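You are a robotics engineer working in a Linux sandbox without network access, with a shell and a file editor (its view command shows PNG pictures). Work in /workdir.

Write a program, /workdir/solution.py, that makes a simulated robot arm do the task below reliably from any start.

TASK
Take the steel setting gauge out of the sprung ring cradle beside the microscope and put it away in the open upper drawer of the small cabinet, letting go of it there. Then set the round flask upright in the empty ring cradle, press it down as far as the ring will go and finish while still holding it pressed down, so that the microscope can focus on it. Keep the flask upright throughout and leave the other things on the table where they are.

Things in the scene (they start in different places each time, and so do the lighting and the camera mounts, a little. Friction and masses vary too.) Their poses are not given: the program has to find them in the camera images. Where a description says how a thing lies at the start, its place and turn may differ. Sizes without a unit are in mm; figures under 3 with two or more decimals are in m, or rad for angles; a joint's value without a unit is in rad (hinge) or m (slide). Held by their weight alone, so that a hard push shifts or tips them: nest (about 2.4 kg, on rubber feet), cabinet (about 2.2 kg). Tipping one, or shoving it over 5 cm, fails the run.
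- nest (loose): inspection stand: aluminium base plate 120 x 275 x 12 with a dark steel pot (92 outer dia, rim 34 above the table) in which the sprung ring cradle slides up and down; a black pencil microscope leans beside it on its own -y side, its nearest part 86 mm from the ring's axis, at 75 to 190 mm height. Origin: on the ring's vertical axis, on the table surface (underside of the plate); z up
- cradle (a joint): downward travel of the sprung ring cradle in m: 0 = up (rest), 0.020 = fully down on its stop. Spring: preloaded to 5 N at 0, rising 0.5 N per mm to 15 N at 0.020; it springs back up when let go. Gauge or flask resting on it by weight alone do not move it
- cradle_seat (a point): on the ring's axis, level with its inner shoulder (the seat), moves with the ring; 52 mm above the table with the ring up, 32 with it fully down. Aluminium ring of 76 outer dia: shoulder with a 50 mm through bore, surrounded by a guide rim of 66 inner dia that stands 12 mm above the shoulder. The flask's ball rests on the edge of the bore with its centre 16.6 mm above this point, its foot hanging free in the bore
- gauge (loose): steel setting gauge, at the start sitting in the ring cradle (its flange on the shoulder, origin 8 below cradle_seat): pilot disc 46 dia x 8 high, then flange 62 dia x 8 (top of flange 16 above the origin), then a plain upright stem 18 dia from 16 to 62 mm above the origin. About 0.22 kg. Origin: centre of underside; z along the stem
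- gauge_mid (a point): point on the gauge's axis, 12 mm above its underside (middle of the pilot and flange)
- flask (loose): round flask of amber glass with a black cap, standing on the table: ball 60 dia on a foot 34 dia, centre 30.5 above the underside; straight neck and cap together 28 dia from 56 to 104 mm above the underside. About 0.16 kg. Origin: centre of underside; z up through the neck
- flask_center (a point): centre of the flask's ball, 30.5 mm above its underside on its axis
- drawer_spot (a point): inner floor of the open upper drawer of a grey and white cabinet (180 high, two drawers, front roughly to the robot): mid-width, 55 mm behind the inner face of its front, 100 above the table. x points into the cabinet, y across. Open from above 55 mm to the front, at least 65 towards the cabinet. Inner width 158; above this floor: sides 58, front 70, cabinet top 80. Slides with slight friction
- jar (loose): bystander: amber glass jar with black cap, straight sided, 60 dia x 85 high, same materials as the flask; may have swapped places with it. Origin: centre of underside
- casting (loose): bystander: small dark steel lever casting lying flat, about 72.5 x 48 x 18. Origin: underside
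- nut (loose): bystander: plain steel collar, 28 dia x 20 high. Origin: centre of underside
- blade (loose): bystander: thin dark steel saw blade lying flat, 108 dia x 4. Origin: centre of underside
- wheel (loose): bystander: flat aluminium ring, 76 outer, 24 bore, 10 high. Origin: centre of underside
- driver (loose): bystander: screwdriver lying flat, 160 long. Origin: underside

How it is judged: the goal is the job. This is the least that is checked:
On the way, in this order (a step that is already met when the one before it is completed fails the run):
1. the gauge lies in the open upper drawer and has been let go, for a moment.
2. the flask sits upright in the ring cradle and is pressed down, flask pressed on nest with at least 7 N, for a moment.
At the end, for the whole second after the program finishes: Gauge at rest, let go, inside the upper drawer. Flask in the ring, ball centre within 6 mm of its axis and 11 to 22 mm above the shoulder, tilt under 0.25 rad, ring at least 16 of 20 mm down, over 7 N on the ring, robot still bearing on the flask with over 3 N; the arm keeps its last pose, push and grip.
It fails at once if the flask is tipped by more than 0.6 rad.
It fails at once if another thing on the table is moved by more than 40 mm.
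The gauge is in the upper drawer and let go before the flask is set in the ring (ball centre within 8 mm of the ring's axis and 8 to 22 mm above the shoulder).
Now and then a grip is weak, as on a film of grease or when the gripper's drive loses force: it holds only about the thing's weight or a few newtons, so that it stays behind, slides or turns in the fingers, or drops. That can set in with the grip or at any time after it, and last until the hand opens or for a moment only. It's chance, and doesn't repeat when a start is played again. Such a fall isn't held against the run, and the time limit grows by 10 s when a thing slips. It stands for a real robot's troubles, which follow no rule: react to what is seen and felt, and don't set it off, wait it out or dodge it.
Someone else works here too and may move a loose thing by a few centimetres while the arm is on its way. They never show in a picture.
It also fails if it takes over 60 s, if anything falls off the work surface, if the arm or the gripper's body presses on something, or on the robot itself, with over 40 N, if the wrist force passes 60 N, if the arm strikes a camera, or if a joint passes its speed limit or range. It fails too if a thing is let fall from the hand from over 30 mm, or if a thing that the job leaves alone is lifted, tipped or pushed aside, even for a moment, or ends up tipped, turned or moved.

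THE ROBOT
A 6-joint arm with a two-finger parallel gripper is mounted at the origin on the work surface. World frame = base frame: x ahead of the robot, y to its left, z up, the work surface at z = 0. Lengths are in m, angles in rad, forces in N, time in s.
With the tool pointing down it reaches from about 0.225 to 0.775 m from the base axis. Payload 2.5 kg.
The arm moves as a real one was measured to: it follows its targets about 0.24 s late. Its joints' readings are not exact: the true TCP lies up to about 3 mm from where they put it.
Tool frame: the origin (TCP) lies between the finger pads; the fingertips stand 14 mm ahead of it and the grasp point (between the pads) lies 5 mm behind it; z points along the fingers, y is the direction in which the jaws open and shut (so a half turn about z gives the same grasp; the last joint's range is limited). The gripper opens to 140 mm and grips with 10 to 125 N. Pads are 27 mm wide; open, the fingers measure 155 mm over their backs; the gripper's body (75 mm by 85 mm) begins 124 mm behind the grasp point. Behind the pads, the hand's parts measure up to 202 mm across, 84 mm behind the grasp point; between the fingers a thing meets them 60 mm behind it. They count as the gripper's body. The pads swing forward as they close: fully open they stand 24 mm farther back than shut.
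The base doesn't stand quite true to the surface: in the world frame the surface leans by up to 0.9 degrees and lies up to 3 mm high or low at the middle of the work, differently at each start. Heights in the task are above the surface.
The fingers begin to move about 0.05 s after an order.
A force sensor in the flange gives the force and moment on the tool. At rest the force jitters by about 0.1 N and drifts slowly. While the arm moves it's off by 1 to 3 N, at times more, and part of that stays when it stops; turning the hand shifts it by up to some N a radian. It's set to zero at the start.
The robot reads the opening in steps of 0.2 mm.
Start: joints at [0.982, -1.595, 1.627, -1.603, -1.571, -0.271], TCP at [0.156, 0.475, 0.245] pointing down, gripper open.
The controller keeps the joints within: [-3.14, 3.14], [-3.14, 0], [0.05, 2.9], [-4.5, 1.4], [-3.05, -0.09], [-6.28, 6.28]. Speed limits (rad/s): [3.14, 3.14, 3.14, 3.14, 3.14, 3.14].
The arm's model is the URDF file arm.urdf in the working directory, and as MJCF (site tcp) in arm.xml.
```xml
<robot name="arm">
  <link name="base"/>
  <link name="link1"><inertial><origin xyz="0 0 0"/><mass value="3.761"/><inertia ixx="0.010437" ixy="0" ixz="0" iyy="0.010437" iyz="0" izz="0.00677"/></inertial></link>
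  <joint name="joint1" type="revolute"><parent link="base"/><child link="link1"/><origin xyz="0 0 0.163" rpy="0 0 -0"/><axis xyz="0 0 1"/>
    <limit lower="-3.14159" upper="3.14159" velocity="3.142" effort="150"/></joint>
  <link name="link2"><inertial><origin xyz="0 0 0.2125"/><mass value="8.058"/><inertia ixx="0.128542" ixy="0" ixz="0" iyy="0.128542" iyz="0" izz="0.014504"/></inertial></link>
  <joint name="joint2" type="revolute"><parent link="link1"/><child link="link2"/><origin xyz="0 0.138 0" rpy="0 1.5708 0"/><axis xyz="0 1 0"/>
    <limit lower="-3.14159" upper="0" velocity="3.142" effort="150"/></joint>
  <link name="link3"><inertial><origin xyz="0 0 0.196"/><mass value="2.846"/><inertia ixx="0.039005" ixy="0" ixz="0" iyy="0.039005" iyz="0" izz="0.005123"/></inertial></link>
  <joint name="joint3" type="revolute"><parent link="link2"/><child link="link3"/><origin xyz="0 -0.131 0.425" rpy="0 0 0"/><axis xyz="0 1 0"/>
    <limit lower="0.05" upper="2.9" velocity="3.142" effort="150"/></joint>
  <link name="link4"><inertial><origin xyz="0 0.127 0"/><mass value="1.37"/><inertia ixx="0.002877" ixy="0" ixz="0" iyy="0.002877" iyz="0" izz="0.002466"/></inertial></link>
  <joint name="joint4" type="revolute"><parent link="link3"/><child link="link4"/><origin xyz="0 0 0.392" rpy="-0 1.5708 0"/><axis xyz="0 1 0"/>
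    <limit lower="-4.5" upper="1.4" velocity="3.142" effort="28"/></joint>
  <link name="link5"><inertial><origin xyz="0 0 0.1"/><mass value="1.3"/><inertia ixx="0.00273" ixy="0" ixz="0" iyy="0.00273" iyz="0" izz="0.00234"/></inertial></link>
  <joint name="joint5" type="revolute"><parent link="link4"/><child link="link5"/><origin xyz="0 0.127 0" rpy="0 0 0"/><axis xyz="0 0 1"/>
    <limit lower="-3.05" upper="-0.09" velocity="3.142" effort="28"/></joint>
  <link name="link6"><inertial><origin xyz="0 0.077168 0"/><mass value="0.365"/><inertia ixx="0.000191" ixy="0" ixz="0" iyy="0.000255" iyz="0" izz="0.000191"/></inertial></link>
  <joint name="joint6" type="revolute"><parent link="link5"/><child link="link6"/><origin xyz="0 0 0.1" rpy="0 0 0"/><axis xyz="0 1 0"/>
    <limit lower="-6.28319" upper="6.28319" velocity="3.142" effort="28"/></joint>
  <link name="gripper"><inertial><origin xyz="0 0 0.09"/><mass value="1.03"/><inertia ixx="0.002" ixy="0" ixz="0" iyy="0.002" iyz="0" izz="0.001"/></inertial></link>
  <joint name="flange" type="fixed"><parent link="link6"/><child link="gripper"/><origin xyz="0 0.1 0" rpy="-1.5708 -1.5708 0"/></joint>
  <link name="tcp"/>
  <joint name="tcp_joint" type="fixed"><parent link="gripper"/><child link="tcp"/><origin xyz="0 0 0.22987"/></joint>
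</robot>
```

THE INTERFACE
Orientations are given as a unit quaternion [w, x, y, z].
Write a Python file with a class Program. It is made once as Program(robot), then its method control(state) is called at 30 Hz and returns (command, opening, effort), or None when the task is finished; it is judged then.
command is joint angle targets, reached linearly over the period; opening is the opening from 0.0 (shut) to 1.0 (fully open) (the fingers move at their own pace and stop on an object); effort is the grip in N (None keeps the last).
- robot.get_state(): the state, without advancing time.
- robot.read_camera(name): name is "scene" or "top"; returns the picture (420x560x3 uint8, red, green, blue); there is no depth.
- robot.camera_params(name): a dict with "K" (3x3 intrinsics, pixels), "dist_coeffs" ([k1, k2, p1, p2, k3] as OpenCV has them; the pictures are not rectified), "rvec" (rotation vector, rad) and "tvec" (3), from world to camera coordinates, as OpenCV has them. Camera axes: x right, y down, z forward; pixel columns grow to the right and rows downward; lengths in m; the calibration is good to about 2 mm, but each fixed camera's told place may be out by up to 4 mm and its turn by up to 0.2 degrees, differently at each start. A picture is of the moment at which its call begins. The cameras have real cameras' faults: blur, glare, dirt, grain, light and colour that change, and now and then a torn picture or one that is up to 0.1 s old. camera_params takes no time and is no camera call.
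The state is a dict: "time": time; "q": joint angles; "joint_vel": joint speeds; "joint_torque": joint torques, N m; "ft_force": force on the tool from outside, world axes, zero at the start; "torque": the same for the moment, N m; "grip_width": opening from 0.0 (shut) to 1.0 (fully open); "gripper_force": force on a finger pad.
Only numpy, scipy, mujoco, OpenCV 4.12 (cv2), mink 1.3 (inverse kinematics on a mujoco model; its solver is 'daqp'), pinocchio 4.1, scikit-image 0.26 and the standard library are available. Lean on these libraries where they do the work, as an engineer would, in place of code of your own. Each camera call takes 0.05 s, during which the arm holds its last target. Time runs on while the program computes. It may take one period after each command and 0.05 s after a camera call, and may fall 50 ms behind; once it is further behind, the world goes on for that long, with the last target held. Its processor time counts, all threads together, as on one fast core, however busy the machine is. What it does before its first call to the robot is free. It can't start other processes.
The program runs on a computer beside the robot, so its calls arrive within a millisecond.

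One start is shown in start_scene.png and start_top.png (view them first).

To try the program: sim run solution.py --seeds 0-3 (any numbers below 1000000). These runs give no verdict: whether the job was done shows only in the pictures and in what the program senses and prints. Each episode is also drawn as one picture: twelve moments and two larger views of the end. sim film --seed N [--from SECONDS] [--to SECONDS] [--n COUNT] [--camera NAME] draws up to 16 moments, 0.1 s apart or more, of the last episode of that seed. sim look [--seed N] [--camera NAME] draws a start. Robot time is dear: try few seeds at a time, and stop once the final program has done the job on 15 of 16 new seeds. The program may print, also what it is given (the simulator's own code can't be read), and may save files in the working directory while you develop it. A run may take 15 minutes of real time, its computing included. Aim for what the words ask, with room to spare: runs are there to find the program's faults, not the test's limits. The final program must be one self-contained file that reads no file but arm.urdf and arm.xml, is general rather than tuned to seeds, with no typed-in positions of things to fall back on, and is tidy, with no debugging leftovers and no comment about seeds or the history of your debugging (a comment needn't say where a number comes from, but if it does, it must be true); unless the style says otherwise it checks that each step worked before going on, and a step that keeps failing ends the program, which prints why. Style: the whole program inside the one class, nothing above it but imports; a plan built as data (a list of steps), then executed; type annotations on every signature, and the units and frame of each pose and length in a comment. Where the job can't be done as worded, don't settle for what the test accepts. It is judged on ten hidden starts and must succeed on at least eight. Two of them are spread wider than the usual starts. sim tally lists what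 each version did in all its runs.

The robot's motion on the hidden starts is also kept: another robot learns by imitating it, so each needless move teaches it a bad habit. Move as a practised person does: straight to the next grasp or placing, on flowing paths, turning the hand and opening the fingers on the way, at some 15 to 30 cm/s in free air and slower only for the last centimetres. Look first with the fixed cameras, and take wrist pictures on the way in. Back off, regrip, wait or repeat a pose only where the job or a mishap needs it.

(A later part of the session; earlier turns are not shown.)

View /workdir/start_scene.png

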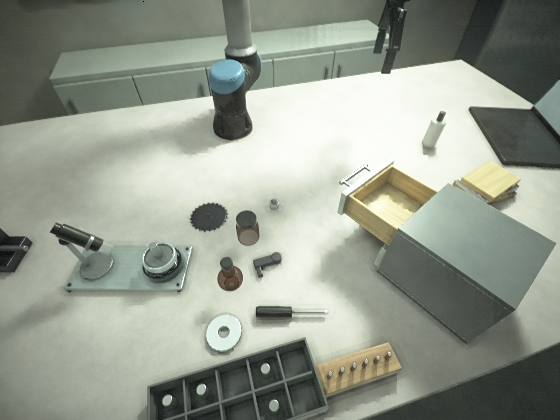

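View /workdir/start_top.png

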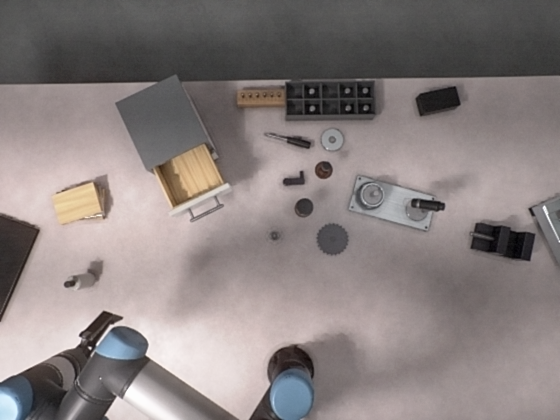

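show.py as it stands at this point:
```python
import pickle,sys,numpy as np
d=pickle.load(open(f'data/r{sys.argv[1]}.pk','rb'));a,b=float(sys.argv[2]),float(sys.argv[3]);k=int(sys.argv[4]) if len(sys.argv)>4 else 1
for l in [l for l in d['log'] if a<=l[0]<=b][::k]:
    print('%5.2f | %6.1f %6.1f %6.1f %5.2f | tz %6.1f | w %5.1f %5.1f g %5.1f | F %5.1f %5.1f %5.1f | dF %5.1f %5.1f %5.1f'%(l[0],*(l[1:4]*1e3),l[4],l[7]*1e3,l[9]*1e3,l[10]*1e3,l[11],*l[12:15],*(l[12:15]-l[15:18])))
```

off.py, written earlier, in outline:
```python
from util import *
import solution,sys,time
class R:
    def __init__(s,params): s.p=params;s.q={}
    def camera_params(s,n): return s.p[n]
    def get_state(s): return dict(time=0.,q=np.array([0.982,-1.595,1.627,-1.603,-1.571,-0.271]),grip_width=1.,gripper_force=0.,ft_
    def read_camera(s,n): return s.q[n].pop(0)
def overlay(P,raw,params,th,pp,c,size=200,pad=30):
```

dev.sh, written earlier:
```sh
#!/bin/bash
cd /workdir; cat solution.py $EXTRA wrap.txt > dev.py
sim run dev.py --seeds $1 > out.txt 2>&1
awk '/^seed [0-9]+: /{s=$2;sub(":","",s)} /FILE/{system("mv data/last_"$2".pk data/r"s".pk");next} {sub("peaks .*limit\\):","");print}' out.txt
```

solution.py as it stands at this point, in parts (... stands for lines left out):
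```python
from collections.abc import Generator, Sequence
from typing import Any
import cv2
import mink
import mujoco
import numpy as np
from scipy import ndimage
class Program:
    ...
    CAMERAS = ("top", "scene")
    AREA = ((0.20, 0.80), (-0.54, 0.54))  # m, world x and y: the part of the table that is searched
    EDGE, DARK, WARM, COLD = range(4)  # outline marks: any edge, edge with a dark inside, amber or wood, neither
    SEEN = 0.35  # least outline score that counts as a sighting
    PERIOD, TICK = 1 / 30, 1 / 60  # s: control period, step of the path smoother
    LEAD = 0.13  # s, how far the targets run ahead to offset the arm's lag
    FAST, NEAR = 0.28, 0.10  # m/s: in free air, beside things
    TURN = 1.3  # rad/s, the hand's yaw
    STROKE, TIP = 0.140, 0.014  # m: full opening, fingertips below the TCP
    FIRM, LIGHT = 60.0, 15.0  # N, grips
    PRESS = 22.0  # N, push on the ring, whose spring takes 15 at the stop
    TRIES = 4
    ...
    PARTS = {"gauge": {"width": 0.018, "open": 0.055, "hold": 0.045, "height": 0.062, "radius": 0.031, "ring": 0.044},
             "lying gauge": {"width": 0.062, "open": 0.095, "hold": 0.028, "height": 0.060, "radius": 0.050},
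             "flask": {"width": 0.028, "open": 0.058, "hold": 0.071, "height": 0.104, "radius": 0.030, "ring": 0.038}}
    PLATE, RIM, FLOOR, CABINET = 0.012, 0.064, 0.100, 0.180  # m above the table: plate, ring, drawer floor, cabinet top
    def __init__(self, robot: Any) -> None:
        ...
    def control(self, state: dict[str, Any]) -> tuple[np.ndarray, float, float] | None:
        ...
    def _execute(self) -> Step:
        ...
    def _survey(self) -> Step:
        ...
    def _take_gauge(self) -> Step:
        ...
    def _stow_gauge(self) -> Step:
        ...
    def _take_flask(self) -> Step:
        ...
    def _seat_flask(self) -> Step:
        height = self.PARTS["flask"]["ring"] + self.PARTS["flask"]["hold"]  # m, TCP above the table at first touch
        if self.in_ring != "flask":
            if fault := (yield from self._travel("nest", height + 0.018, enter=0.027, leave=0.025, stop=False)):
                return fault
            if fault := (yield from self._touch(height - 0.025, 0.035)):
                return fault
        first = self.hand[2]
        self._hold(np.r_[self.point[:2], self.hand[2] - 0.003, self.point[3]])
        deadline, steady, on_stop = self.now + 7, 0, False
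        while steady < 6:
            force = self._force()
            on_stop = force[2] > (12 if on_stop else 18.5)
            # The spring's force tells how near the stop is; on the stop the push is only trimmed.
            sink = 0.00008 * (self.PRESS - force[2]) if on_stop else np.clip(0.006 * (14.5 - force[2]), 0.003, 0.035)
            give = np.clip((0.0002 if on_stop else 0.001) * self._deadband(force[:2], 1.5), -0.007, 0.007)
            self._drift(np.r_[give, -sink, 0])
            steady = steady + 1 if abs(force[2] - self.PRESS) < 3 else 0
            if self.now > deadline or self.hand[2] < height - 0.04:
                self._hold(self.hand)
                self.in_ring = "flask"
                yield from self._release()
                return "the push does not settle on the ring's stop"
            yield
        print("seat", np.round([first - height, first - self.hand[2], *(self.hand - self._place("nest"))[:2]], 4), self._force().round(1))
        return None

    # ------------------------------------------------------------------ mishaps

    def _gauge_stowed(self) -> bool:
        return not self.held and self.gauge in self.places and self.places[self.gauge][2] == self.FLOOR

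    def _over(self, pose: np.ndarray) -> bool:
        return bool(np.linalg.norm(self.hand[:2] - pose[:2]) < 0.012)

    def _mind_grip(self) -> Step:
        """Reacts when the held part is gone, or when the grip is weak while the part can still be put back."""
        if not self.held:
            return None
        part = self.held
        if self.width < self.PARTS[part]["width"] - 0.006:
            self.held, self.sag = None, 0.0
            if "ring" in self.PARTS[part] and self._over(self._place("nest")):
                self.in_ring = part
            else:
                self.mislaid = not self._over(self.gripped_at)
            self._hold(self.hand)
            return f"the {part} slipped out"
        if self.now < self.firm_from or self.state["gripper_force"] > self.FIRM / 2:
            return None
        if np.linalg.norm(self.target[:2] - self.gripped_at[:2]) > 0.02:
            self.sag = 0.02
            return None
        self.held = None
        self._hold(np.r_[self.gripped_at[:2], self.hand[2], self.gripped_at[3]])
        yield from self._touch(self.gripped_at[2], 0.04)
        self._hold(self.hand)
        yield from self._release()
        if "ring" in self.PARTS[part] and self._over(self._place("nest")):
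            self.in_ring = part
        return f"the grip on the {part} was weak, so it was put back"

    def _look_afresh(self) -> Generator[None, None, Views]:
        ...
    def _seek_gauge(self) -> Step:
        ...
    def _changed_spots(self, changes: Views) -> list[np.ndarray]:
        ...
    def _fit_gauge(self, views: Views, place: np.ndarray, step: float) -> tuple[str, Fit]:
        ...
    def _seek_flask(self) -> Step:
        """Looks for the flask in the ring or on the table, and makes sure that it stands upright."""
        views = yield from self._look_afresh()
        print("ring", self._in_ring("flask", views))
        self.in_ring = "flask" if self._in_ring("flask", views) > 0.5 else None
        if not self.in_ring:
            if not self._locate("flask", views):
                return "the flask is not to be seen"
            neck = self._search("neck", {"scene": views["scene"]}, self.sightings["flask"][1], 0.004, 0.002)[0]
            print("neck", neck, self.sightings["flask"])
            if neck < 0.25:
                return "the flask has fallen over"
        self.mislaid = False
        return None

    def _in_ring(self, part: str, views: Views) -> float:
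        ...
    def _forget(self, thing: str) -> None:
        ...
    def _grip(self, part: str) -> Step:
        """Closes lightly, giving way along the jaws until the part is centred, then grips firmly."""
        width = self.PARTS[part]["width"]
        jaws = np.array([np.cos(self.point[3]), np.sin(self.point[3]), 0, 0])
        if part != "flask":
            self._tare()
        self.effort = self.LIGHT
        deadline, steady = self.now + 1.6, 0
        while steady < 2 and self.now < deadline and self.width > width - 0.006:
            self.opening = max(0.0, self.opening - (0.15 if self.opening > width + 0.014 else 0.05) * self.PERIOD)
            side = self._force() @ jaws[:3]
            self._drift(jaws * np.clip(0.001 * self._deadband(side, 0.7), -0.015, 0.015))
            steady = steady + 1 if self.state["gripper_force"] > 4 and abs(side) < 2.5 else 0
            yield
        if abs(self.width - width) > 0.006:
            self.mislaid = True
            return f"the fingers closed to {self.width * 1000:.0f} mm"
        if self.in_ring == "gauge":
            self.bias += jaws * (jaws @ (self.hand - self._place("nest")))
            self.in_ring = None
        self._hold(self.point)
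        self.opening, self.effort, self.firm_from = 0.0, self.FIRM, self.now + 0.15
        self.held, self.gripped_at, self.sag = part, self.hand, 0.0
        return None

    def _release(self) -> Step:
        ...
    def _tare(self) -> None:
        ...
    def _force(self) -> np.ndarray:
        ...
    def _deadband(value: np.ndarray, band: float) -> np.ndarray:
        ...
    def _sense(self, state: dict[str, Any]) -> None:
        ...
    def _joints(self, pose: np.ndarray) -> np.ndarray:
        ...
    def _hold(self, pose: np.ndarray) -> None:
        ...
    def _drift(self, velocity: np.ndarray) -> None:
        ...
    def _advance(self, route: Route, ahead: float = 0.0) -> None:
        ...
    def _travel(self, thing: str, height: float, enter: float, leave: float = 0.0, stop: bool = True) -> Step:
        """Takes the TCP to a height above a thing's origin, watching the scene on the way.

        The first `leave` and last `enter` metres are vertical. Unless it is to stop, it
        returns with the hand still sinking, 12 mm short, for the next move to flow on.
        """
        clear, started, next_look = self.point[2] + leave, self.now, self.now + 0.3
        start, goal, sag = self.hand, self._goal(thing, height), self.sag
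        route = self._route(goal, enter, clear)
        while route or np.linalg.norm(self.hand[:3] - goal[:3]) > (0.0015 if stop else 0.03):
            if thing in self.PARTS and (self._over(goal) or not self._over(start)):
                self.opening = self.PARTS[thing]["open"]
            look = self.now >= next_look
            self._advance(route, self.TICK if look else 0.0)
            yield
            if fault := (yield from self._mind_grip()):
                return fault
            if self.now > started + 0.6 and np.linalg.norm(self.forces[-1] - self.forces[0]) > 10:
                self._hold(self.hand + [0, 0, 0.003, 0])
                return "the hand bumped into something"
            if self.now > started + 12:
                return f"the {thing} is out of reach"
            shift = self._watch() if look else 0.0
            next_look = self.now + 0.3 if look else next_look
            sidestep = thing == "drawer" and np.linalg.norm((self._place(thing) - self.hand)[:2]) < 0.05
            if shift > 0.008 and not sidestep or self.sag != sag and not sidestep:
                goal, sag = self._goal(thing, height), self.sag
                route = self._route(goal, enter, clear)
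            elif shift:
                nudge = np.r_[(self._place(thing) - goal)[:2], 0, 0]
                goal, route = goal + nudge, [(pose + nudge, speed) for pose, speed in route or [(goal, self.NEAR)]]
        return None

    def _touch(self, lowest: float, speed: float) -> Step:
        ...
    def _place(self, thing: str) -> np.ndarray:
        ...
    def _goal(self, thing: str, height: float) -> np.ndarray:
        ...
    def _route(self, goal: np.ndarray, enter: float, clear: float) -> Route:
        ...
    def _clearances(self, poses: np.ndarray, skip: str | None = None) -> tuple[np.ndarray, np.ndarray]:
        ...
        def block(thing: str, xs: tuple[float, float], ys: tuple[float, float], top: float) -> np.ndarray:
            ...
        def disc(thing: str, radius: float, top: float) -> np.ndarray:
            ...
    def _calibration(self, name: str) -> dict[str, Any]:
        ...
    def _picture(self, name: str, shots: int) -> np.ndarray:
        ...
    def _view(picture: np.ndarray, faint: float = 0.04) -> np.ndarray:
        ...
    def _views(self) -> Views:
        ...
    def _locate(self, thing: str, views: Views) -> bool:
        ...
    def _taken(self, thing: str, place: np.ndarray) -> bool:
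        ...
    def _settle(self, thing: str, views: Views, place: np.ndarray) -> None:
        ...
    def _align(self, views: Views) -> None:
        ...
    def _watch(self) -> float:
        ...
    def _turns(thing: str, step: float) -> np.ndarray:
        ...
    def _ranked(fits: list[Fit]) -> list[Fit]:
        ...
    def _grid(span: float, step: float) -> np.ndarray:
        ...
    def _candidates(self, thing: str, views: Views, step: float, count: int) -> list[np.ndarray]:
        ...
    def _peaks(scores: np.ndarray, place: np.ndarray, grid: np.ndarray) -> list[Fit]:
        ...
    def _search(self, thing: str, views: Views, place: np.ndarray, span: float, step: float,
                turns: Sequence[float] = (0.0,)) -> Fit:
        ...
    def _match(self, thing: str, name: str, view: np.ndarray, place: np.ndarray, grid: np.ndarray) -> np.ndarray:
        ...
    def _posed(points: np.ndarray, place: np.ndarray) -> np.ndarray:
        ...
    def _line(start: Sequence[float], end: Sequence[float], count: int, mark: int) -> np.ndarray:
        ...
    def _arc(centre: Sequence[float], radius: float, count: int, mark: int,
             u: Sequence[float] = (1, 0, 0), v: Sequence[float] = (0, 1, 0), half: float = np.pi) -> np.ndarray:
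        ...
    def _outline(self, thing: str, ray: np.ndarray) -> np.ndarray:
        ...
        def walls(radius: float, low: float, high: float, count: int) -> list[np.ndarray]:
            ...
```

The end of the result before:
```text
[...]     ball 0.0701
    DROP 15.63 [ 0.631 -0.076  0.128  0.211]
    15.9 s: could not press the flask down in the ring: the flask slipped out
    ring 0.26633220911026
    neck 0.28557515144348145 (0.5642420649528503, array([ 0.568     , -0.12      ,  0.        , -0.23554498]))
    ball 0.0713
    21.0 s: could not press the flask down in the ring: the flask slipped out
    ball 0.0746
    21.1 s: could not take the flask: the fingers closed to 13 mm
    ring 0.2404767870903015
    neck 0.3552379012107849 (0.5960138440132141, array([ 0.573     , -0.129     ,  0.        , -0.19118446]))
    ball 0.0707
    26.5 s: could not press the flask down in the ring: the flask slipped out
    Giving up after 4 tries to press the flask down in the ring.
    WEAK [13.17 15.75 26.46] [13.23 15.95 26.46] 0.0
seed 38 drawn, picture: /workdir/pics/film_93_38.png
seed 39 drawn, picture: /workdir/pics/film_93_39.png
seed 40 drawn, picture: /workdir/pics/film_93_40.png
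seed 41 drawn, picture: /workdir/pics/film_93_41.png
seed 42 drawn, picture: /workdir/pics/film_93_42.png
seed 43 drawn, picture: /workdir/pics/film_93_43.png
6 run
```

```bash
cd /workdir; python show.py 41 14.4 17.7 2; echo; python show.py 38 8.2 11.2 4; cat > nk.py <<'E'
from off import *
def sc(P,v):
    p=P.places['flask'];return [round(P._search(t,{c:v[c]},p,.006,.002)[0],2) for t in('neck','flask') for c in('top','scene')]
for s in range(24):
    d=load(s);r=R({c:d[c+'_p'] for c in('top','scene')});r.q={c:list(d[c]) for c in('top','scene')}
    P=solution.Program(r);list(P._survey());print('U',s,sc(P,P._views()),P.sightings['jar'][0].__round__(2))
for s in (38,39,40,42,43):
    d=pickle.load(open(f'data/r{s}.pk','rb'));pics=d['pics'];T=[i for i,p in enumerate(pics) if p[1]=='top']
    for i in T[2::2][:2]:
        r=R(d['params']);r.q={c:[p[2] for p in pics[:4]+pics[i:i+4] if p[1]==c] for c in('top','scene')}
        P=solution.Program(r);list(P._survey());v=P._views();P._locate('flask',v);print('L',s,sc(P,v))
E
OMP_NUM_THREADS=1 python nk.py
```

View /workdir/pics/film_93_41.png

```text
14.47 |  552.5 -189.2  145.8  0.19 | tz  156.3 | w  26.0   0.0 g  57.0 | F  -0.4  -0.2  -0.8 | dF  -0.3   0.8  -0.4
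14.53 |  549.4 -203.5  152.2  0.19 | tz  154.6 | w  26.0   0.0 g  57.0 | F  -0.3  -0.7  -0.5 | dF  -0.2   0.3  -0.2
14.60 |  545.9 -219.4  154.9  0.19 | tz  152.0 | w  28.3   0.0 g   1.1 | F   0.2  -0.1   1.5 | dF   0.3   0.9   1.9
14.67 |  542.1 -237.1  155.4  0.19 | tz  148.0 | w  32.0   0.0 g   0.0 | F  -0.6  -2.0   1.3 | dF  -0.5  -1.0   1.7
14.73 |  538.5 -253.5  154.7  0.19 | tz  145.1 | w  32.0   0.0 g   0.0 | F  -0.5  -3.1   1.3 | dF  -0.1  -1.4  -0.0
14.80 |  535.5 -266.0  152.9  0.19 | tz  144.2 | w  25.3   0.0 g  59.6 | F  -1.2  -2.3   3.6 | dF  -0.7  -0.1   2.3
14.87 |  533.6 -273.5  150.6  0.19 | tz  144.0 | w  25.3   0.0 g  59.6 | F  -0.4  -3.0   4.1 | dF   0.1  -0.4   1.2
14.93 |  532.6 -276.6  148.5  0.19 | tz  142.1 | w  25.3   0.0 g  59.7 | F   0.0  -1.5   4.9 | dF   0.4   0.8   0.8
15.00 |  532.4 -277.4  146.9  0.19 | tz  139.0 | w  25.3   0.0 g  59.7 | F  -0.3  -1.4   5.2 | dF   0.0   1.0   1.0
15.07 |  532.4 -277.5  145.5  0.19 | tz  136.4 | w  25.3   0.0 g  59.8 | F  -0.5  -1.6   6.3 | dF  -0.1   0.7   2.2
15.13 |  532.4 -277.5  143.7  0.19 | tz  134.0 | w  25.3   0.0 g  59.9 | F   0.2  -2.4   6.3 | dF   0.5  -0.1   2.1
15.20 |  532.4 -277.4  141.6  0.19 | tz  132.8 | w  25.3   0.0 g  59.9 | F  -0.3  -2.1   7.3 | dF   0.1   0.2   3.2
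15.27 |  532.4 -277.4  139.5  0.19 | tz  130.5 | w  25.3   0.0 g  60.0 | F  -0.5  -3.3   9.2 | dF  -0.2  -1.0   5.0
15.33 |  532.4 -277.4  137.6  0.19 | tz  128.2 | w  25.3   0.0 g  60.1 | F  -1.5  -3.4   9.7 | dF  -1.1  -1.0   5.5
15.40 |  532.5 -277.5  135.6  0.19 | tz  125.8 | w  25.3   0.0 g  60.1 | F  -1.3  -3.6  11.4 | dF  -1.0  -1.3   7.2
15.47 |  532.5 -277.5  133.5  0.19 | tz  123.5 | w  25.3   0.0 g  60.2 | F  -0.6  -3.4  12.4 | dF  -0.2  -1.1   8.2
15.53 |  532.5 -277.6  131.4  0.19 | tz  121.2 | w  25.3   0.0 g  60.2 | F  -1.1  -4.0  12.9 | dF  -0.8  -1.7   8.7
15.60 |  532.8 -278.3  130.0  0.19 | tz  125.8 | w  25.3   0.0 g  61.5 | F  -3.2  -6.9  30.2 | dF  -2.8  -4.6  26.0
15.67 |  533.2 -279.0  129.3  0.19 | tz  125.9 | w  25.3   0.0 g  61.5 | F  -1.6  -8.1  35.4 | dF  -1.3  -5.7  31.3
15.73 |  533.4 -279.2  129.1  0.19 | tz  125.9 | w  25.3   0.0 g  61.4 | F  -3.1  -8.0  35.7 | dF  -2.7  -5.7  31.5
15.80 |  533.4 -279.2  129.2  0.19 | tz  126.0 | w  25.3   0.0 g  61.3 | F  -2.8  -7.9  35.1 | dF  -2.4  -5.5  30.9
15.87 |  533.3 -279.2  129.2  0.19 | tz  126.0 | w  25.3   0.0 g  61.3 | F  -2.5  -7.3  34.2 | dF  -2.2  -4.9  30.0
15.93 |  533.3 -279.2  129.3  0.19 | tz  126.1 | w  25.3   0.0 g  61.3 | F  -2.3  -7.5  33.7 | dF  -2.0  -5.2  29.6
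16.00 |  533.3 -279.2  129.3  0.19 | tz  126.1 | w  25.3   0.0 g  61.1 | F  -2.2  -7.1  32.9 | dF  -1.9  -4.8  28.7
16.07 |  533.3 -279.2  129.3  0.19 | tz  126.1 | w  25.3   0.0 g  61.1 | F  -2.2  -7.3  32.5 | dF  -1.8  -5.0  28.4
16.13 |  533.3 -279.2  129.4  0.19 | tz  126.1 | w  25.3   0.0 g  61.1 | F  -2.3  -6.8  32.1 | dF  -2.0  -4.5  28.0
16.20 |  533.3 -279.2  129.4  0.19 | tz  126.2 | w  25.3   0.0 g  61.0 | F  -1.9  -6.6  31.9 | dF  -1.6  -4.3  27.8
16.27 |  533.3 -279.3  129.4  0.19 | tz  126.2 | w  25.3   0.0 g  61.0 | F  -1.9  -6.7  31.7 | dF  -1.6  -4.3  27.5
16.33 |  533.3 -279.3  129.4  0.19 | tz  126.2 | w  25.3   0.0 g  61.0 | F  -2.0  -6.4  31.8 | dF  -1.6  -4.1  27.7
16.40 |  533.3 -279.3  129.4  0.19 | tz  126.2 | w  25.3   0.0 g  61.0 | F  -1.6  -6.4  31.3 | dF  -1.2  -4.0  27.2
16.47 |  533.3 -279.3  129.4  0.19 | tz  126.3 | w  25.3   0.0 g  61.0 | F  -1.6  -6.6  31.2 | dF  -1.3  -4.3  27.0
16.53 |  533.3 -279.3  129.4  0.19 | tz  126.3 | w  25.3   0.0 g  61.0 | F  -1.8  -6.4  31.0 | dF  -1.4  -4.1  26.8
16.60 |  533.3 -279.3  129.4  0.19 | tz  126.3 | w  25.3   0.0 g  61.0 | F  -1.7  -6.3  30.8 | dF  -1.3  -3.9  26.6
16.67 |  533.3 -279.3  129.4  0.19 | tz  126.3 | w  25.3   0.0 g  60.9 | F  -1.5  -6.2  30.8 | dF  -1.2  -3.9  26.6
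16.73 |  533.3 -279.4  129.4  0.19 | tz  126.4 | w  25.3   0.0 g  60.9 | F  -1.4  -6.1  30.6 | dF  -1.1  -3.7  26.4
16.80 |  533.2 -279.4  129.4  0.19 | tz  126.4 | w  25.3   0.0 g  60.9 | F  -1.4  -6.1  30.6 | dF  -1.1  -3.8  26.4
16.87 |  533.3 -279.4  129.4  0.19 | tz  126.4 | w  25.3   0.0 g  60.9 | F  -1.5  -6.2  30.2 | dF  -1.2  -3.8  26.1
16.93 |  533.2 -279.4  129.5  0.19 | tz  126.4 | w  25.3   0.0 g  60.9 | F  -1.4  -5.8  30.0 | dF  -1.1  -3.5  25.8
17.00 |  533.2 -279.4  129.5  0.19 | tz  126.4 | w  25.3   0.0 g  60.9 | F  -1.4  -5.6  29.9 | dF  -1.0  -3.3  25.7
17.07 |  533.2 -279.4  129.5  0.19 | tz  126.5 | w  25.3   0.0 g  60.9 | F  -1.4  -5.8  29.5 | dF  -1.0  -3.5  25.4
17.13 |  533.2 -279.4  129.5  0.19 | tz  126.5 | w  25.3   0.0 g  60.9 | F  -1.5  -5.8  29.3 | dF  -1.1  -3.5  25.1
17.20 |  533.2 -279.4  129.5  0.19 | tz  126.5 | w  25.3   0.0 g  60.9 | F  -1.3  -5.6  29.3 | dF  -0.9  -3.3  25.1
17.27 |  533.2 -279.5  129.5  0.19 | tz  126.5 | w  25.3   0.0 g  60.9 | F  -1.4  -5.4  29.5 | dF  -1.0  -3.0  25.3
17.33 |  533.2 -279.5  129.5  0.19 | tz  126.5 | w  25.3   0.0 g  60.8 | F  -1.3  -5.6  29.4 | dF  -0.9  -3.2  25.2
17.40 |  533.2 -279.5  129.5  0.19 | tz  126.5 | w  25.3   0.0 g  60.8 | F  -1.3  -5.7  29.1 | dF  -1.0  -3.4  24.9
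17.47 |  533.2 -279.5  129.5  0.19 | tz  126.5 | w  25.3   0.0 g  60.8 | F  -1.4  -5.6  28.6 | dF  -1.1  -3.3  24.5
17.53 |  533.2 -279.5  129.5  0.19 | tz  126.6 | w  25.3   0.0 g  60.8 | F  -1.3  -5.4  28.9 | dF  -0.9  -3.1  24.7
17.60 |  533.2 -279.5  129.5  0.19 | tz  126.6 | w  25.3   0.0 g  60.8 | F  -1.3  -5.2  28.6 | dF  -1.0  -2.9  24.4

 8.28 |  531.0  305.8  245.0 -1.18 | tz  230.0 | w  15.1   0.0 g  58.7 | F  -0.6   0.0  -2.8 | dF  -1.0  -0.0  -2.6
 8.41 |  530.0  338.0  240.5 -1.23 | tz  188.3 | w  15.1   0.0 g  58.7 | F  -1.2   2.0  -0.7 | dF  -1.6   1.9  -0.5
 8.54 |  529.3  353.2  218.3 -1.26 | tz  168.6 | w  15.1   0.0 g  58.7 | F  -1.8   2.1  -2.9 | dF  -2.2   2.0  -2.7
 8.72 |  528.6  355.0  183.4 -1.27 | tz  158.3 | w  15.1   0.0 g  58.7 | F  -1.3  -0.1  -3.5 | dF  -1.7  -0.1  -3.3
 8.86 |  528.4  354.2  169.5 -1.27 | tz  158.3 | w  15.1   0.0 g  58.7 | F  -1.2   1.1  -2.8 | dF  -1.6   1.1  -2.6
 8.99 |  528.6  348.7  161.8 -1.27 | tz  161.0 | w  15.1   0.0 g  58.7 | F  -0.8   1.8  -3.3 | dF  -1.2   1.8  -3.0
 9.12 |  529.6  337.3  160.4 -1.27 | tz  160.3 | w  15.1   0.0 g  58.7 | F  -1.1   1.0  -2.8 | dF  -1.5   1.0  -2.6
 9.26 |  530.7  325.6  160.3 -1.27 | tz  157.7 | w  15.1   0.0 g  58.7 | F  -0.7   0.2  -2.9 | dF  -1.1   0.1  -2.7
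 9.39 |  531.2  320.0  159.3 -1.27 | tz  154.9 | w  15.1   0.0 g  58.7 | F  -1.0   0.1  -2.6 | dF  -1.4   0.0  -2.4
 9.53 |  531.1  319.2  157.0 -1.27 | tz  152.5 | w  15.1   0.0 g  58.7 | F  -1.1   0.2  -2.5 | dF  -1.5   0.1  -2.3
 9.66 |  531.0  319.3  154.6 -1.27 | tz  150.1 | w  15.1   0.0 g  58.7 | F  -0.9   0.1  -2.6 | dF  -1.3   0.1  -2.4
 9.79 |  531.0  319.4  152.2 -1.27 | tz  147.7 | w  15.1   0.0 g  58.7 | F  -0.7  -0.1  -2.2 | dF  -1.1  -0.2  -2.0
 9.93 |  531.0  319.4  149.8 -1.27 | tz  145.3 | w  15.1   0.0 g  58.7 | F  -0.8   0.6  -2.2 | dF  -1.2   0.6  -1.9
10.06 |  531.0  319.4  147.4 -1.27 | tz  142.9 | w  15.1   0.0 g  58.7 | F  -1.3   0.4  -2.4 | dF  -1.7   0.4  -2.2
10.19 |  531.0  319.4  145.0 -1.27 | tz  140.5 | w  15.1   0.0 g  58.7 | F  -0.6   0.3  -2.9 | dF  -1.0   0.3  -2.7
10.32 |  531.0  319.4  142.6 -1.27 | tz  138.1 | w  15.1   0.0 g  58.7 | F  -0.9   0.3  -2.6 | dF  -1.3   0.3  -2.4
10.46 |  531.0  319.4  140.2 -1.27 | tz  135.7 | w  15.1   0.0 g  58.7 | F  -1.0   0.4  -3.1 | dF  -1.4   0.3  -2.9
10.59 |  531.0  319.4  137.8 -1.27 | tz  133.3 | w  15.1   0.0 g  58.7 | F  -0.6   0.5  -3.2 | dF  -1.0   0.5  -3.0
10.72 |  531.4  319.5  136.5 -1.27 | tz  141.9 | w  25.1  43.1 g   0.0 | F  -0.6  -0.2  -0.4 | dF  -1.0  -0.3  -0.2
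10.86 |  531.1  319.4  137.9 -1.27 | tz  156.7 | w  43.0  43.1 g   0.0 | F  -1.0   0.5  -0.7 | dF  -1.4   0.4  -0.4
10.99 |  531.1  319.4  145.7 -1.27 | tz  175.1 | w  43.2  43.1 g   0.0 | F  -0.1   0.5  -0.4 | dF  -0.5   0.5  -0.2
11.18 |  531.4  319.5  166.4 -1.27 | tz  219.8 | w  43.2  43.1 g   0.0 | F  -0.8   0.6  -0.3 | dF  -1.2   0.6  -0.1
U 0 [0.48, 0.85, 0.83, 0.89] 0.8
U 1 [0.54, 0.81, 0.84, 0.9] 0.76
U 2 [0.45, 0.78, 0.84, 0.91] 0.67
U 3 [0.69, 0.91, 0.88, 0.94] 0.55
U 4 [0.47, 0.81, 0.83, 0.92] 0.78
U 5 [0.74, 0.86, 0.81, 0.91] 0.75
U 6 [0.65, 0.81, 0.86, 0.91] 0.74
U 7 [0.51, 0.36, 0.86, 0.75] 0.76
U 8 [0.67, 0.79, 0.86, 0.89] 0.61
U 9 [0.6, 0.62, 0.85, 0.79] 0.78
U 10 [0.58, 0.78, 0.83, 0.9] 0.79
U 11 [0.31, 0.87, 0.74, 0.93] 0.81
U 12 [0.5, 0.75, 0.86, 0.88] 0.77
U 13 [0.81, 0.31, 0.85, 0.53] 0.71
U 14 [0.31, 0.49, 0.76, 0.77] 0.42
U 15 [0.27, 0.8, 0.74, 0.8] 0.77
U 16 [0.29, 0.84, 0.8, 0.81] 0.69
U 17 [0.73, 0.84, 0.88, 0.92] 0.62
U 18 [0.61, 0.39, 0.88, 0.76] 0.79
U 19 [0.23, 0.08, 0.78, 0.62] 0.66
U 20 [0.49, 0.67, 0.81, 0.82] 0.48
U 21 [0.45, 0.71, 0.81, 0.73] 0.68
U 22 [0.44, 0.83, 0.85, 0.93] 0.58
U 23 [-0.06, 0.68, 0.73, 0.88] 0.68
L 38 [0.1, 0.32, 0.59, 0.56]
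L 38 [-0.02, 0.16, 0.69, 0.43]
L 39 [0.14, -0.04, 0.64, 0.49]
L 39 [0.17, -0.04, 0.64, 0.5]
L 40 [0.24, 0.13, 0.78, 0.63]
L 40 [0.24, 0.09, 0.78, 0.63]
L 42 [0.13, -0.09, 0.69, 0.54]
L 42 [0.14, -0.09, 0.69, 0.54]
L 43 [0.56, 0.36, 0.75, 0.56]
L 43 [0.34, 0.43, 0.75, 0.59]
```

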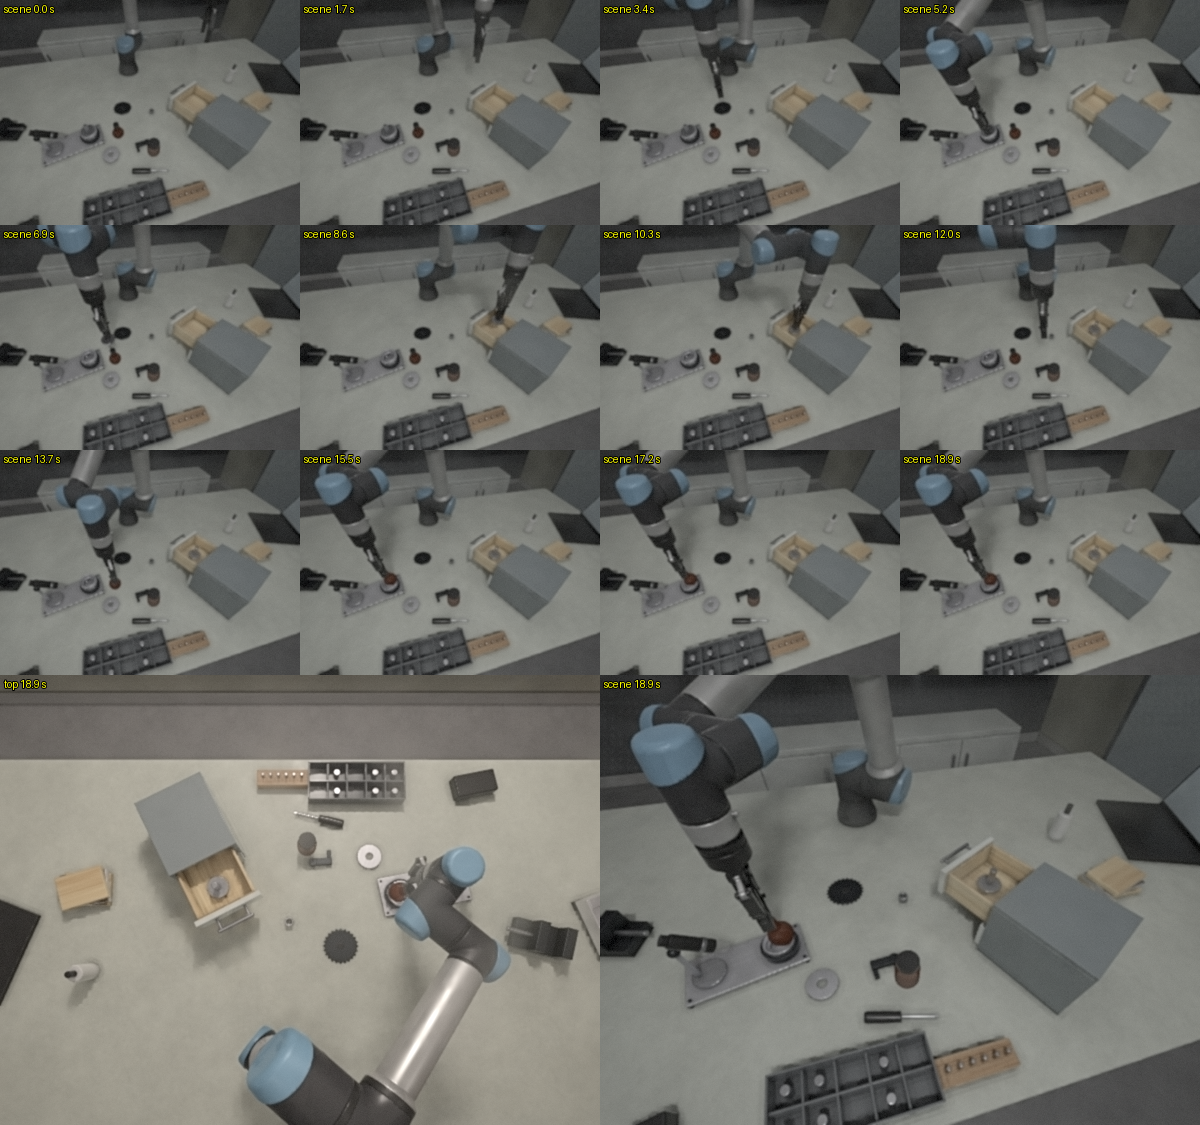

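```bash
cd /workdir; python - <<'E'
s=open('solution.py').read()
def rep(a,b):
    global s
    assert s.count(a)==1,a
    s=s.replace(a,b)
def between(a,b,new): rep(s[s.index(a):s.index(b)],new)
between('''        first = self.hand[2]
''','''    # ------------------------------------------------------------------ mishaps''','''        first = self.hand[2]
        fault = yield from self._press(height - self.TRAVEL)
        print("seat", np.round([first - height, first - self.hand[2], *(self.hand - self._place("nest"))[:2]], 4), self._force().round(1))
        if fault:
            # The ring is let up first, or its spring would throw the flask.
            top = self.hand[2] + self.TRAVEL + 0.01
            while self._force()[2] > 2 and self.hand[2] < top:
                self._drift(np.array([0, 0, 0.025, 0]))
                yield
            self._hold(self.hand)
            yield from self._release()
            self.in_ring, self.mislaid = "flask", True
        return fault

    def _press(self, bottom: float) -> Step:
        """Pushes the ring onto its stop, expected at the TCP height bottom, giving way sideways to centre the ball."""
        self._hold(np.r_[self.point[:2], self.hand[2] - 0.003, self.point[3]])
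        deadline, steady, on_stop = self.now + 7, 0, False
        while steady < 6:
            force = self._force()
            on_stop = force[2] > (12 if on_stop else 18.5)
            # The spring's force tells how near the stop is; on the stop the push is only trimmed. Gains in m/s per N.
            sink = 0.00012 * (self.PRESS - force[2]) if on_stop else np.clip(0.006 * (14.5 - force[2]), 0.003, 0.035)
            give = np.clip((0.0002 if on_stop else 0.001) * self._deadband(force[:2], 1.5), -0.007, 0.007)
            self._drift(np.r_[give, -sink, 0])
            steady = steady + 1 if abs(force[2] - self.PRESS) < 3 else 0
            if self.now > deadline or self.hand[2] < bottom - 0.02:
                return "the push does not settle on the ring's stop"
            yield
        if self.hand[2] > bottom + 0.010:
            return "the hand stopped too high, so the flask may not be in its seat"
        return None

''')
rep('''    TRIES = 4
''','''    TRAVEL = 0.020  # m, of the ring
    TRIES = 4
''')
rep('''        if self.width < self.PARTS[part]["width"] - 0.006:
''','''        if self.width < self.PARTS[part]["width"] - 0.006 and self.state["gripper_force"] < 1:
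''')
rep('''                self.mislaid = not self._over(self.gripped_at)
            self._hold(self.hand)
''','''                self.mislaid = part == "lying gauge" or not self._over(self.gripped_at)
            if not self.mislaid:
                self._hold(self.hand)
''')
rep('''        width = self.PARTS[part]["width"]
        jaws''','''        width, slack = self.PARTS[part]["width"], 0.02 if part == "lying gauge" else 0.006
        jaws''')
rep("self.width > width - 0.006:","self.width > width - slack:")
rep("abs(self.width - width) > 0.006","abs(self.width - width) > slack")
rep('''        while route or np.linalg.norm(self.hand[:3] - goal[:3]) > (0.0015 if stop else 0.03):
''','''        while route or np.linalg.norm(self.hand[:3] - goal[:3]) > (0.0015 if stop else 0.03) or self.width < self.opening - 0.01:
''')
between('''            neck = self._search("neck"''','''                return "the flask has fallen''','''            if self._search("neck", views, self.places["flask"], 0.004, 0.002)[0] < 0.25:
''')
open('solution.py','w').write(s)
E
cat > tr.py <<'E'
from off import *
from multiprocessing import Pool
def run(s):
    d=pickle.load(open(f'data/r{s}.pk','rb'));pics=d['pics'];L=d['log']
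    r=R(d['params']);r.q={c:[p[2] for p in pics[:4] if p[1]==c] for c in('top','scene')}
    P=solution.Program(r);list(P._survey());out={}
    g=(L[:,10]==0)&(L[:,9]>.022)&(L[:,9]<.03)&(L[:,11]>30);tf=L[g,0][0] if g.any() else 99
    for t,n,im,q in pics[4:]:
        if n!='scene':continue
        r.q['scene']=[im];v=P._view(P._picture('scene',1))
        for th in P.sightings:
            if th=='flask' and t>tf: continue
            us,pl=P.sightings[th];G=P._grid(.06,.003);m=P._match(th,'scene',v,pl,G)
            i=np.unravel_index(m.argmax(),m.shape);far=np.linalg.norm(G-G[i],axis=-1)>.014
            out.setdefault(th,[]).append((m.max(),m[far].max(),np.linalg.norm(G[i])))
    return ' | '.join('%s us %.2f min %.2f alt %.2f off %2.0f'%(th[0],P.sightings[th][0],np.array(o)[:,0].min(),np.array(o)[:,1].max(),np.array(o)[:,2].max()*1e3) for th,o in out.items())
S=list(range(0,24))
for s,o in zip(S,Pool(4).map(run,S)): print(s,o)
E
OMP_NUM_THREADS=1 python tr.py
```

```text
0 n us 0.67 min 0.56 alt 0.39 off  0 | d us 0.67 min 0.47 alt 0.62 off 18 | f us 0.91 min 0.76 alt 0.47 off  0 | j us 0.80 min 0.48 alt 0.27 off  0
1 n us 0.56 min 0.49 alt 0.39 off  0 | d us 0.69 min 0.53 alt 0.63 off 13 | f us 0.92 min 0.91 alt 0.32 off  0 | j us 0.76 min 0.76 alt 0.30 off  0
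2 n us 0.60 min 0.45 alt 0.32 off  3 | d us 0.67 min 0.51 alt 0.61 off 12 | f us 0.91 min 0.62 alt 0.33 off 20 | j us 0.67 min 0.19 alt 0.32 off 55
3 n us 0.63 min 0.52 alt 0.42 off  0 | d us 0.73 min 0.54 alt 0.63 off 24 | f us 0.95 min 0.86 alt 0.49 off  3 | j us 0.55 min 0.54 alt 0.25 off  0
4 n us 0.72 min 0.56 alt 0.25 off  0 | d us 0.71 min 0.52 alt 0.57 off  3 | f us 0.92 min 0.91 alt 0.34 off  0 | j us 0.78 min 0.16 alt 0.25 off 39
5 n us 0.63 min 0.58 alt 0.37 off  0 | d us 0.68 min 0.52 alt 0.62 off  3 | f us 0.92 min 0.64 alt 0.30 off  0 | j us 0.75 min 0.49 alt 0.29 off  3
6 n us 0.66 min 0.58 alt 0.37 off  0 | d us 0.69 min 0.54 alt 0.58 off  0 | f us 0.91 min 0.84 alt 0.37 off  0 | j us 0.74 min 0.69 alt 0.27 off  0
7 n us 0.62 min 0.53 alt 0.40 off  3 | d us 0.68 min 0.48 alt 0.55 off  0 | f us 0.76 min 0.72 alt 0.21 off  0 | j us 0.76 min 0.75 alt 0.18 off  0
8 n us 0.56 min 0.43 alt 0.26 off  0 | d us 0.67 min 0.51 alt 0.59 off 12 | f us 0.90 min 0.73 alt 0.42 off 17 | j us 0.60 min 0.28 alt 0.30 off 56
9 n us 0.62 min 0.51 alt 0.39 off  0 | d us 0.66 min 0.51 alt 0.60 off  7 | f us 0.79 min 0.76 alt 0.42 off  0 | j us 0.78 min 0.53 alt 0.31 off  0
10 n us 0.63 min 0.51 alt 0.41 off  4 | d us 0.69 min 0.50 alt 0.61 off 12 | f us 0.90 min 0.72 alt 0.37 off  0 | j us 0.79 min 0.27 alt 0.31 off 34
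11 n us 0.70 min 0.60 alt 0.33 off  0 | d us 0.68 min 0.51 alt 0.62 off  3 | f us 0.93 min 0.23 alt 0.44 off  6 | j us 0.81 min 0.79 alt 0.26 off  0
12 n us 0.65 min 0.55 alt 0.32 off  0 | d us 0.54 min 0.43 alt 0.44 off  7 | f us 0.88 min 0.77 alt 0.23 off  0 | j us 0.77 min 0.34 alt 0.34 off  7
13 n us 0.65 min 0.56 alt 0.33 off  0 | d us 0.67 min 0.53 alt 0.60 off 32 | f us 0.53 min 0.33 alt 0.32 off 43 | j us 0.71 min 0.32 alt 0.28 off  0
14 n us 0.67 min 0.53 alt 0.38 off  0 | d us 0.67 min 0.43 alt 0.59 off 19 | f us 0.76 min 0.64 alt 0.41 off  4 | j us 0.42 min 0.30 alt 0.29 off  6
15 n us 0.62 min 0.49 alt 0.32 off  4 | d us 0.62 min 0.48 alt 0.53 off  0 | f us 0.80 min 0.72 alt 0.27 off  0 | j us 0.77 min 0.35 alt 0.40 off 21
16 n us 0.60 min 0.51 alt 0.33 off  0 | d us 0.65 min 0.40 alt 0.55 off  4 | f us 0.81 min 0.50 alt 0.26 off 22 | j us 0.69 min 0.49 alt 0.27 off  3
17 n us 0.64 min 0.59 alt 0.34 off  3 | d us 0.71 min 0.48 alt 0.61 off  4 | f us 0.92 min 0.76 alt 0.47 off  6 | j us 0.62 min 0.34 alt 0.22 off  0
18 n us 0.64 min 0.43 alt 0.28 off  4 | d us 0.68 min 0.47 alt 0.57 off  3 | f us 0.77 min 0.67 alt 0.34 off 34 | j us 0.79 min 0.74 alt 0.35 off  0
19 n us 0.62 min 0.53 alt 0.35 off  0 | d us 0.54 min 0.40 alt 0.54 off 16 | f us 0.63 min 0.49 alt 0.33 off  4 | j us 0.66 min 0.63 alt 0.30 off  0
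20 n us 0.66 min 0.56 alt 0.25 off  0 | d us 0.65 min 0.52 alt 0.59 off 13 | f us 0.83 min 0.77 alt 0.38 off 27 | j us 0.48 min 0.24 alt 0.24 off 47
21 n us 0.64 min 0.52 alt 0.33 off  0 | d us 0.67 min 0.45 alt 0.53 off  0 | f us 0.73 min 0.57 alt 0.18 off  3 | j us 0.68 min 0.22 alt 0.30 off 51
22 n us 0.66 min 0.56 alt 0.43 off  0 | d us 0.71 min 0.53 alt 0.57 off  0 | f us 0.93 min 0.92 alt 0.30 off  0 | j us 0.58 min 0.25 alt 0.28 off  0
23 n us 0.65 min 0.53 alt 0.37 off  0 | d us 0.66 min 0.45 alt 0.52 off 30 | f us 0.88 min 0.87 alt 0.29 off  0 | j us 0.68 min 0.27 alt 0.40 off 62
```

```bash
cd /workdir; cat > inj.txt <<'E'

_P0=Program
class Program(_P0):
    n=0;sh=False
    def _press(s,b):
        s.n+=1
        f=yield from super()._press(b)
        return f or ('INJECTED' if s.n==1 else None)
    def _in_ring(s,p,v):
        r=super()._in_ring(p,v);print('inring',r);return r
    def _watch(s):
        if not s.sh and 'nest' in s.places and np.linalg.norm(s.hand[:2]-s.places['nest'][:2])<.1:
            s.sh=True;d=np.array([.02,-.02,0,.1]);s.places['nest']=s.places['nest']+d;s.sightings['nest']=(s.sightings['nest'][0],s.sightings['nest'][1]+d)
        return super()._watch()
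E
cat > inj2.txt <<'E'

_P0=Program
class Program(_P0):
    def _survey(s):
        f=yield from super()._survey()
        a=abs(s.robot.camera_params('top')['tvec'][1])*1e5
        s.bias[:2]=.006*np.cos(a),.006*np.sin(a);print('BIAS',s.bias.round(4))
        return f
    def _stow_gauge(s):
        print('bias now',s.bias.round(4));return (yield from super()._stow_gauge())
E
EXTRA=inj.txt ./dev.sh 44-45 | grep -v -e printed: | cut -c1-220;  EXTRA=inj2.txt ./dev.sh 46-49 | grep -v -e printed: -e drawn| cut -c1-220
```

```text
seed 44: ran (27.32 s, 0.53 s of it while the program computed)
   {'wrist_N': 28.65, 'joint_speed': 0.49}
    moved 4.01 nest [0.56 0.04 0.52] [  -9.   24.    0. -180.] [ 0.544 -0.309  0.135  0.289]
    moved 4.39 nest [0.56 0.48 0.55] [-10.  -4.   0.  60.] [ 0.547 -0.315  0.121  0.295]
    floor -0.006
    ball 0.0689
    seat [ 0.0024  0.0227 -0.0021 -0.0009] [-2.7  0.8 20.5]
    19.3 s: could not press the flask down in the ring: INJECTED
    inring 0.8025511503219604
    ring 0.8025511503219604
    inring 0.8025511503219604
    ball 0.1088
    seat [ 0.0011  0.0209 -0.0013 -0.0009] [-3.9  2.6 22.9]
    26.0 s: done, pressing with 23 N
seed 45: ran (27.21 s, 0.54 s of it while the program computed)
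   {'wrist_N': 22.02, 'joint_speed': 0.51}
    moved 3.98 nest [ 0.61 -0.01  0.61] [ -20.   19.    0. -100.] [ 0.591 -0.288  0.145  0.171]
    moved 4.37 nest [0.61 0.58 0.6 ] [-1. -1.  0.  0.] [ 0.609 -0.323  0.112  0.192]
    floor 0.0001
    ball 0.0701
    seat [-0.0011  0.021  -0.0006  0.0005] [-2.6  2.4 20. ]
    18.7 s: could not press the flask down in the ring: INJECTED
    inring 0.8385788202285767
    ring 0.8385788202285767
    inring 0.8385788202285767
    ball 0.1076
    seat [-0.0002  0.021  -0.0017 -0.0007] [-4.3  2.9 21.1]
    25.9 s: done, pressing with 21 N
seed 44 drawn, picture: /workdir/pics/film_95_44.png
seed 45 drawn, picture: /workdir/pics/film_95_45.png
2 run
seed 46: ran (18.92 s, 0.29 s of it while the program computed)
   {'wrist_N': 18.4, 'joint_speed': 0.54}
    BIAS [ 0.006  -0.0007  0.      0.    ]
    bias now [ 0.0031 -0.0009  0.      0.    ]
    floor -0.0052
    ball 0.0671
    seat [ 0.0035  0.0237 -0.0026 -0.0003] [-2.6  2.6 19.9]
    17.6 s: done, pressing with 20 N
seed 47: ran (18.03 s, 0.32 s of it while the program computed)
   {'wrist_N': 18.71, 'joint_speed': 0.42}
    BIAS [-0.0028 -0.0053  0.      0.    ]
    bias now [-0.0031 -0.0052  0.      0.    ]
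    floor -0.0022
    ball 0.0654
    seat [-0.0011  0.0234 -0.0024 -0.0004] [-2.9  2.3 19.8]
    16.7 s: done, pressing with 20 N
seed 48: ran (17.28 s, 0.32 s of it while the program computed)
   {'wrist_N': 19.98, 'joint_speed': 0.48}; upsets: ['flask was moved 16 mm at 3.1 s']
    BIAS [ 0.0011 -0.0059  0.      0.    ]
    moved 3.3 flask [0.87 0.03 0.74] [14. 13.  0.  0.] [ 0.51  -0.105  0.157  0.084]
    moved 3.68 flask [0.87 0.77 0.79] [-4. -1.  0.  0.] [ 0.543 -0.162  0.123  0.122]
    bias now [-0.0005 -0.0061  0.      0.    ]
    floor -0.0035
    ball 0.0665
    seat [-0.0011  0.0232 -0.0024 -0.0005] [-3.1  0.9 20.9]
    16.0 s: done, pressing with 21 N
seed 49: ran (16.88 s, 0.32 s of it while the program computed)
   {'wrist_N': 19.68, 'joint_speed': 0.5}; upsets: ['cabinet was moved 26 mm at 10.2 s']
    BIAS [0.0021 0.0056 0.     0.    ]
    bias now [0.0003 0.0055 0.     0.    ]
    floor 0.0048
    ball 0.0695
    moved 11.82 drawer [0.72 0.13 0.55] [10. 25.  0. 20.] [0.656 0.012 0.113 0.073]
    moved 12.23 drawer [0.72 0.7  0.7 ] [-2. -2.  0.  0.] [ 0.568 -0.062  0.138  0.073]
    seat [-0.001   0.0234 -0.0024 -0.0012] [-3.1  0.7 21.2]
    15.6 s: done, pressing with 21 N
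4 run
```

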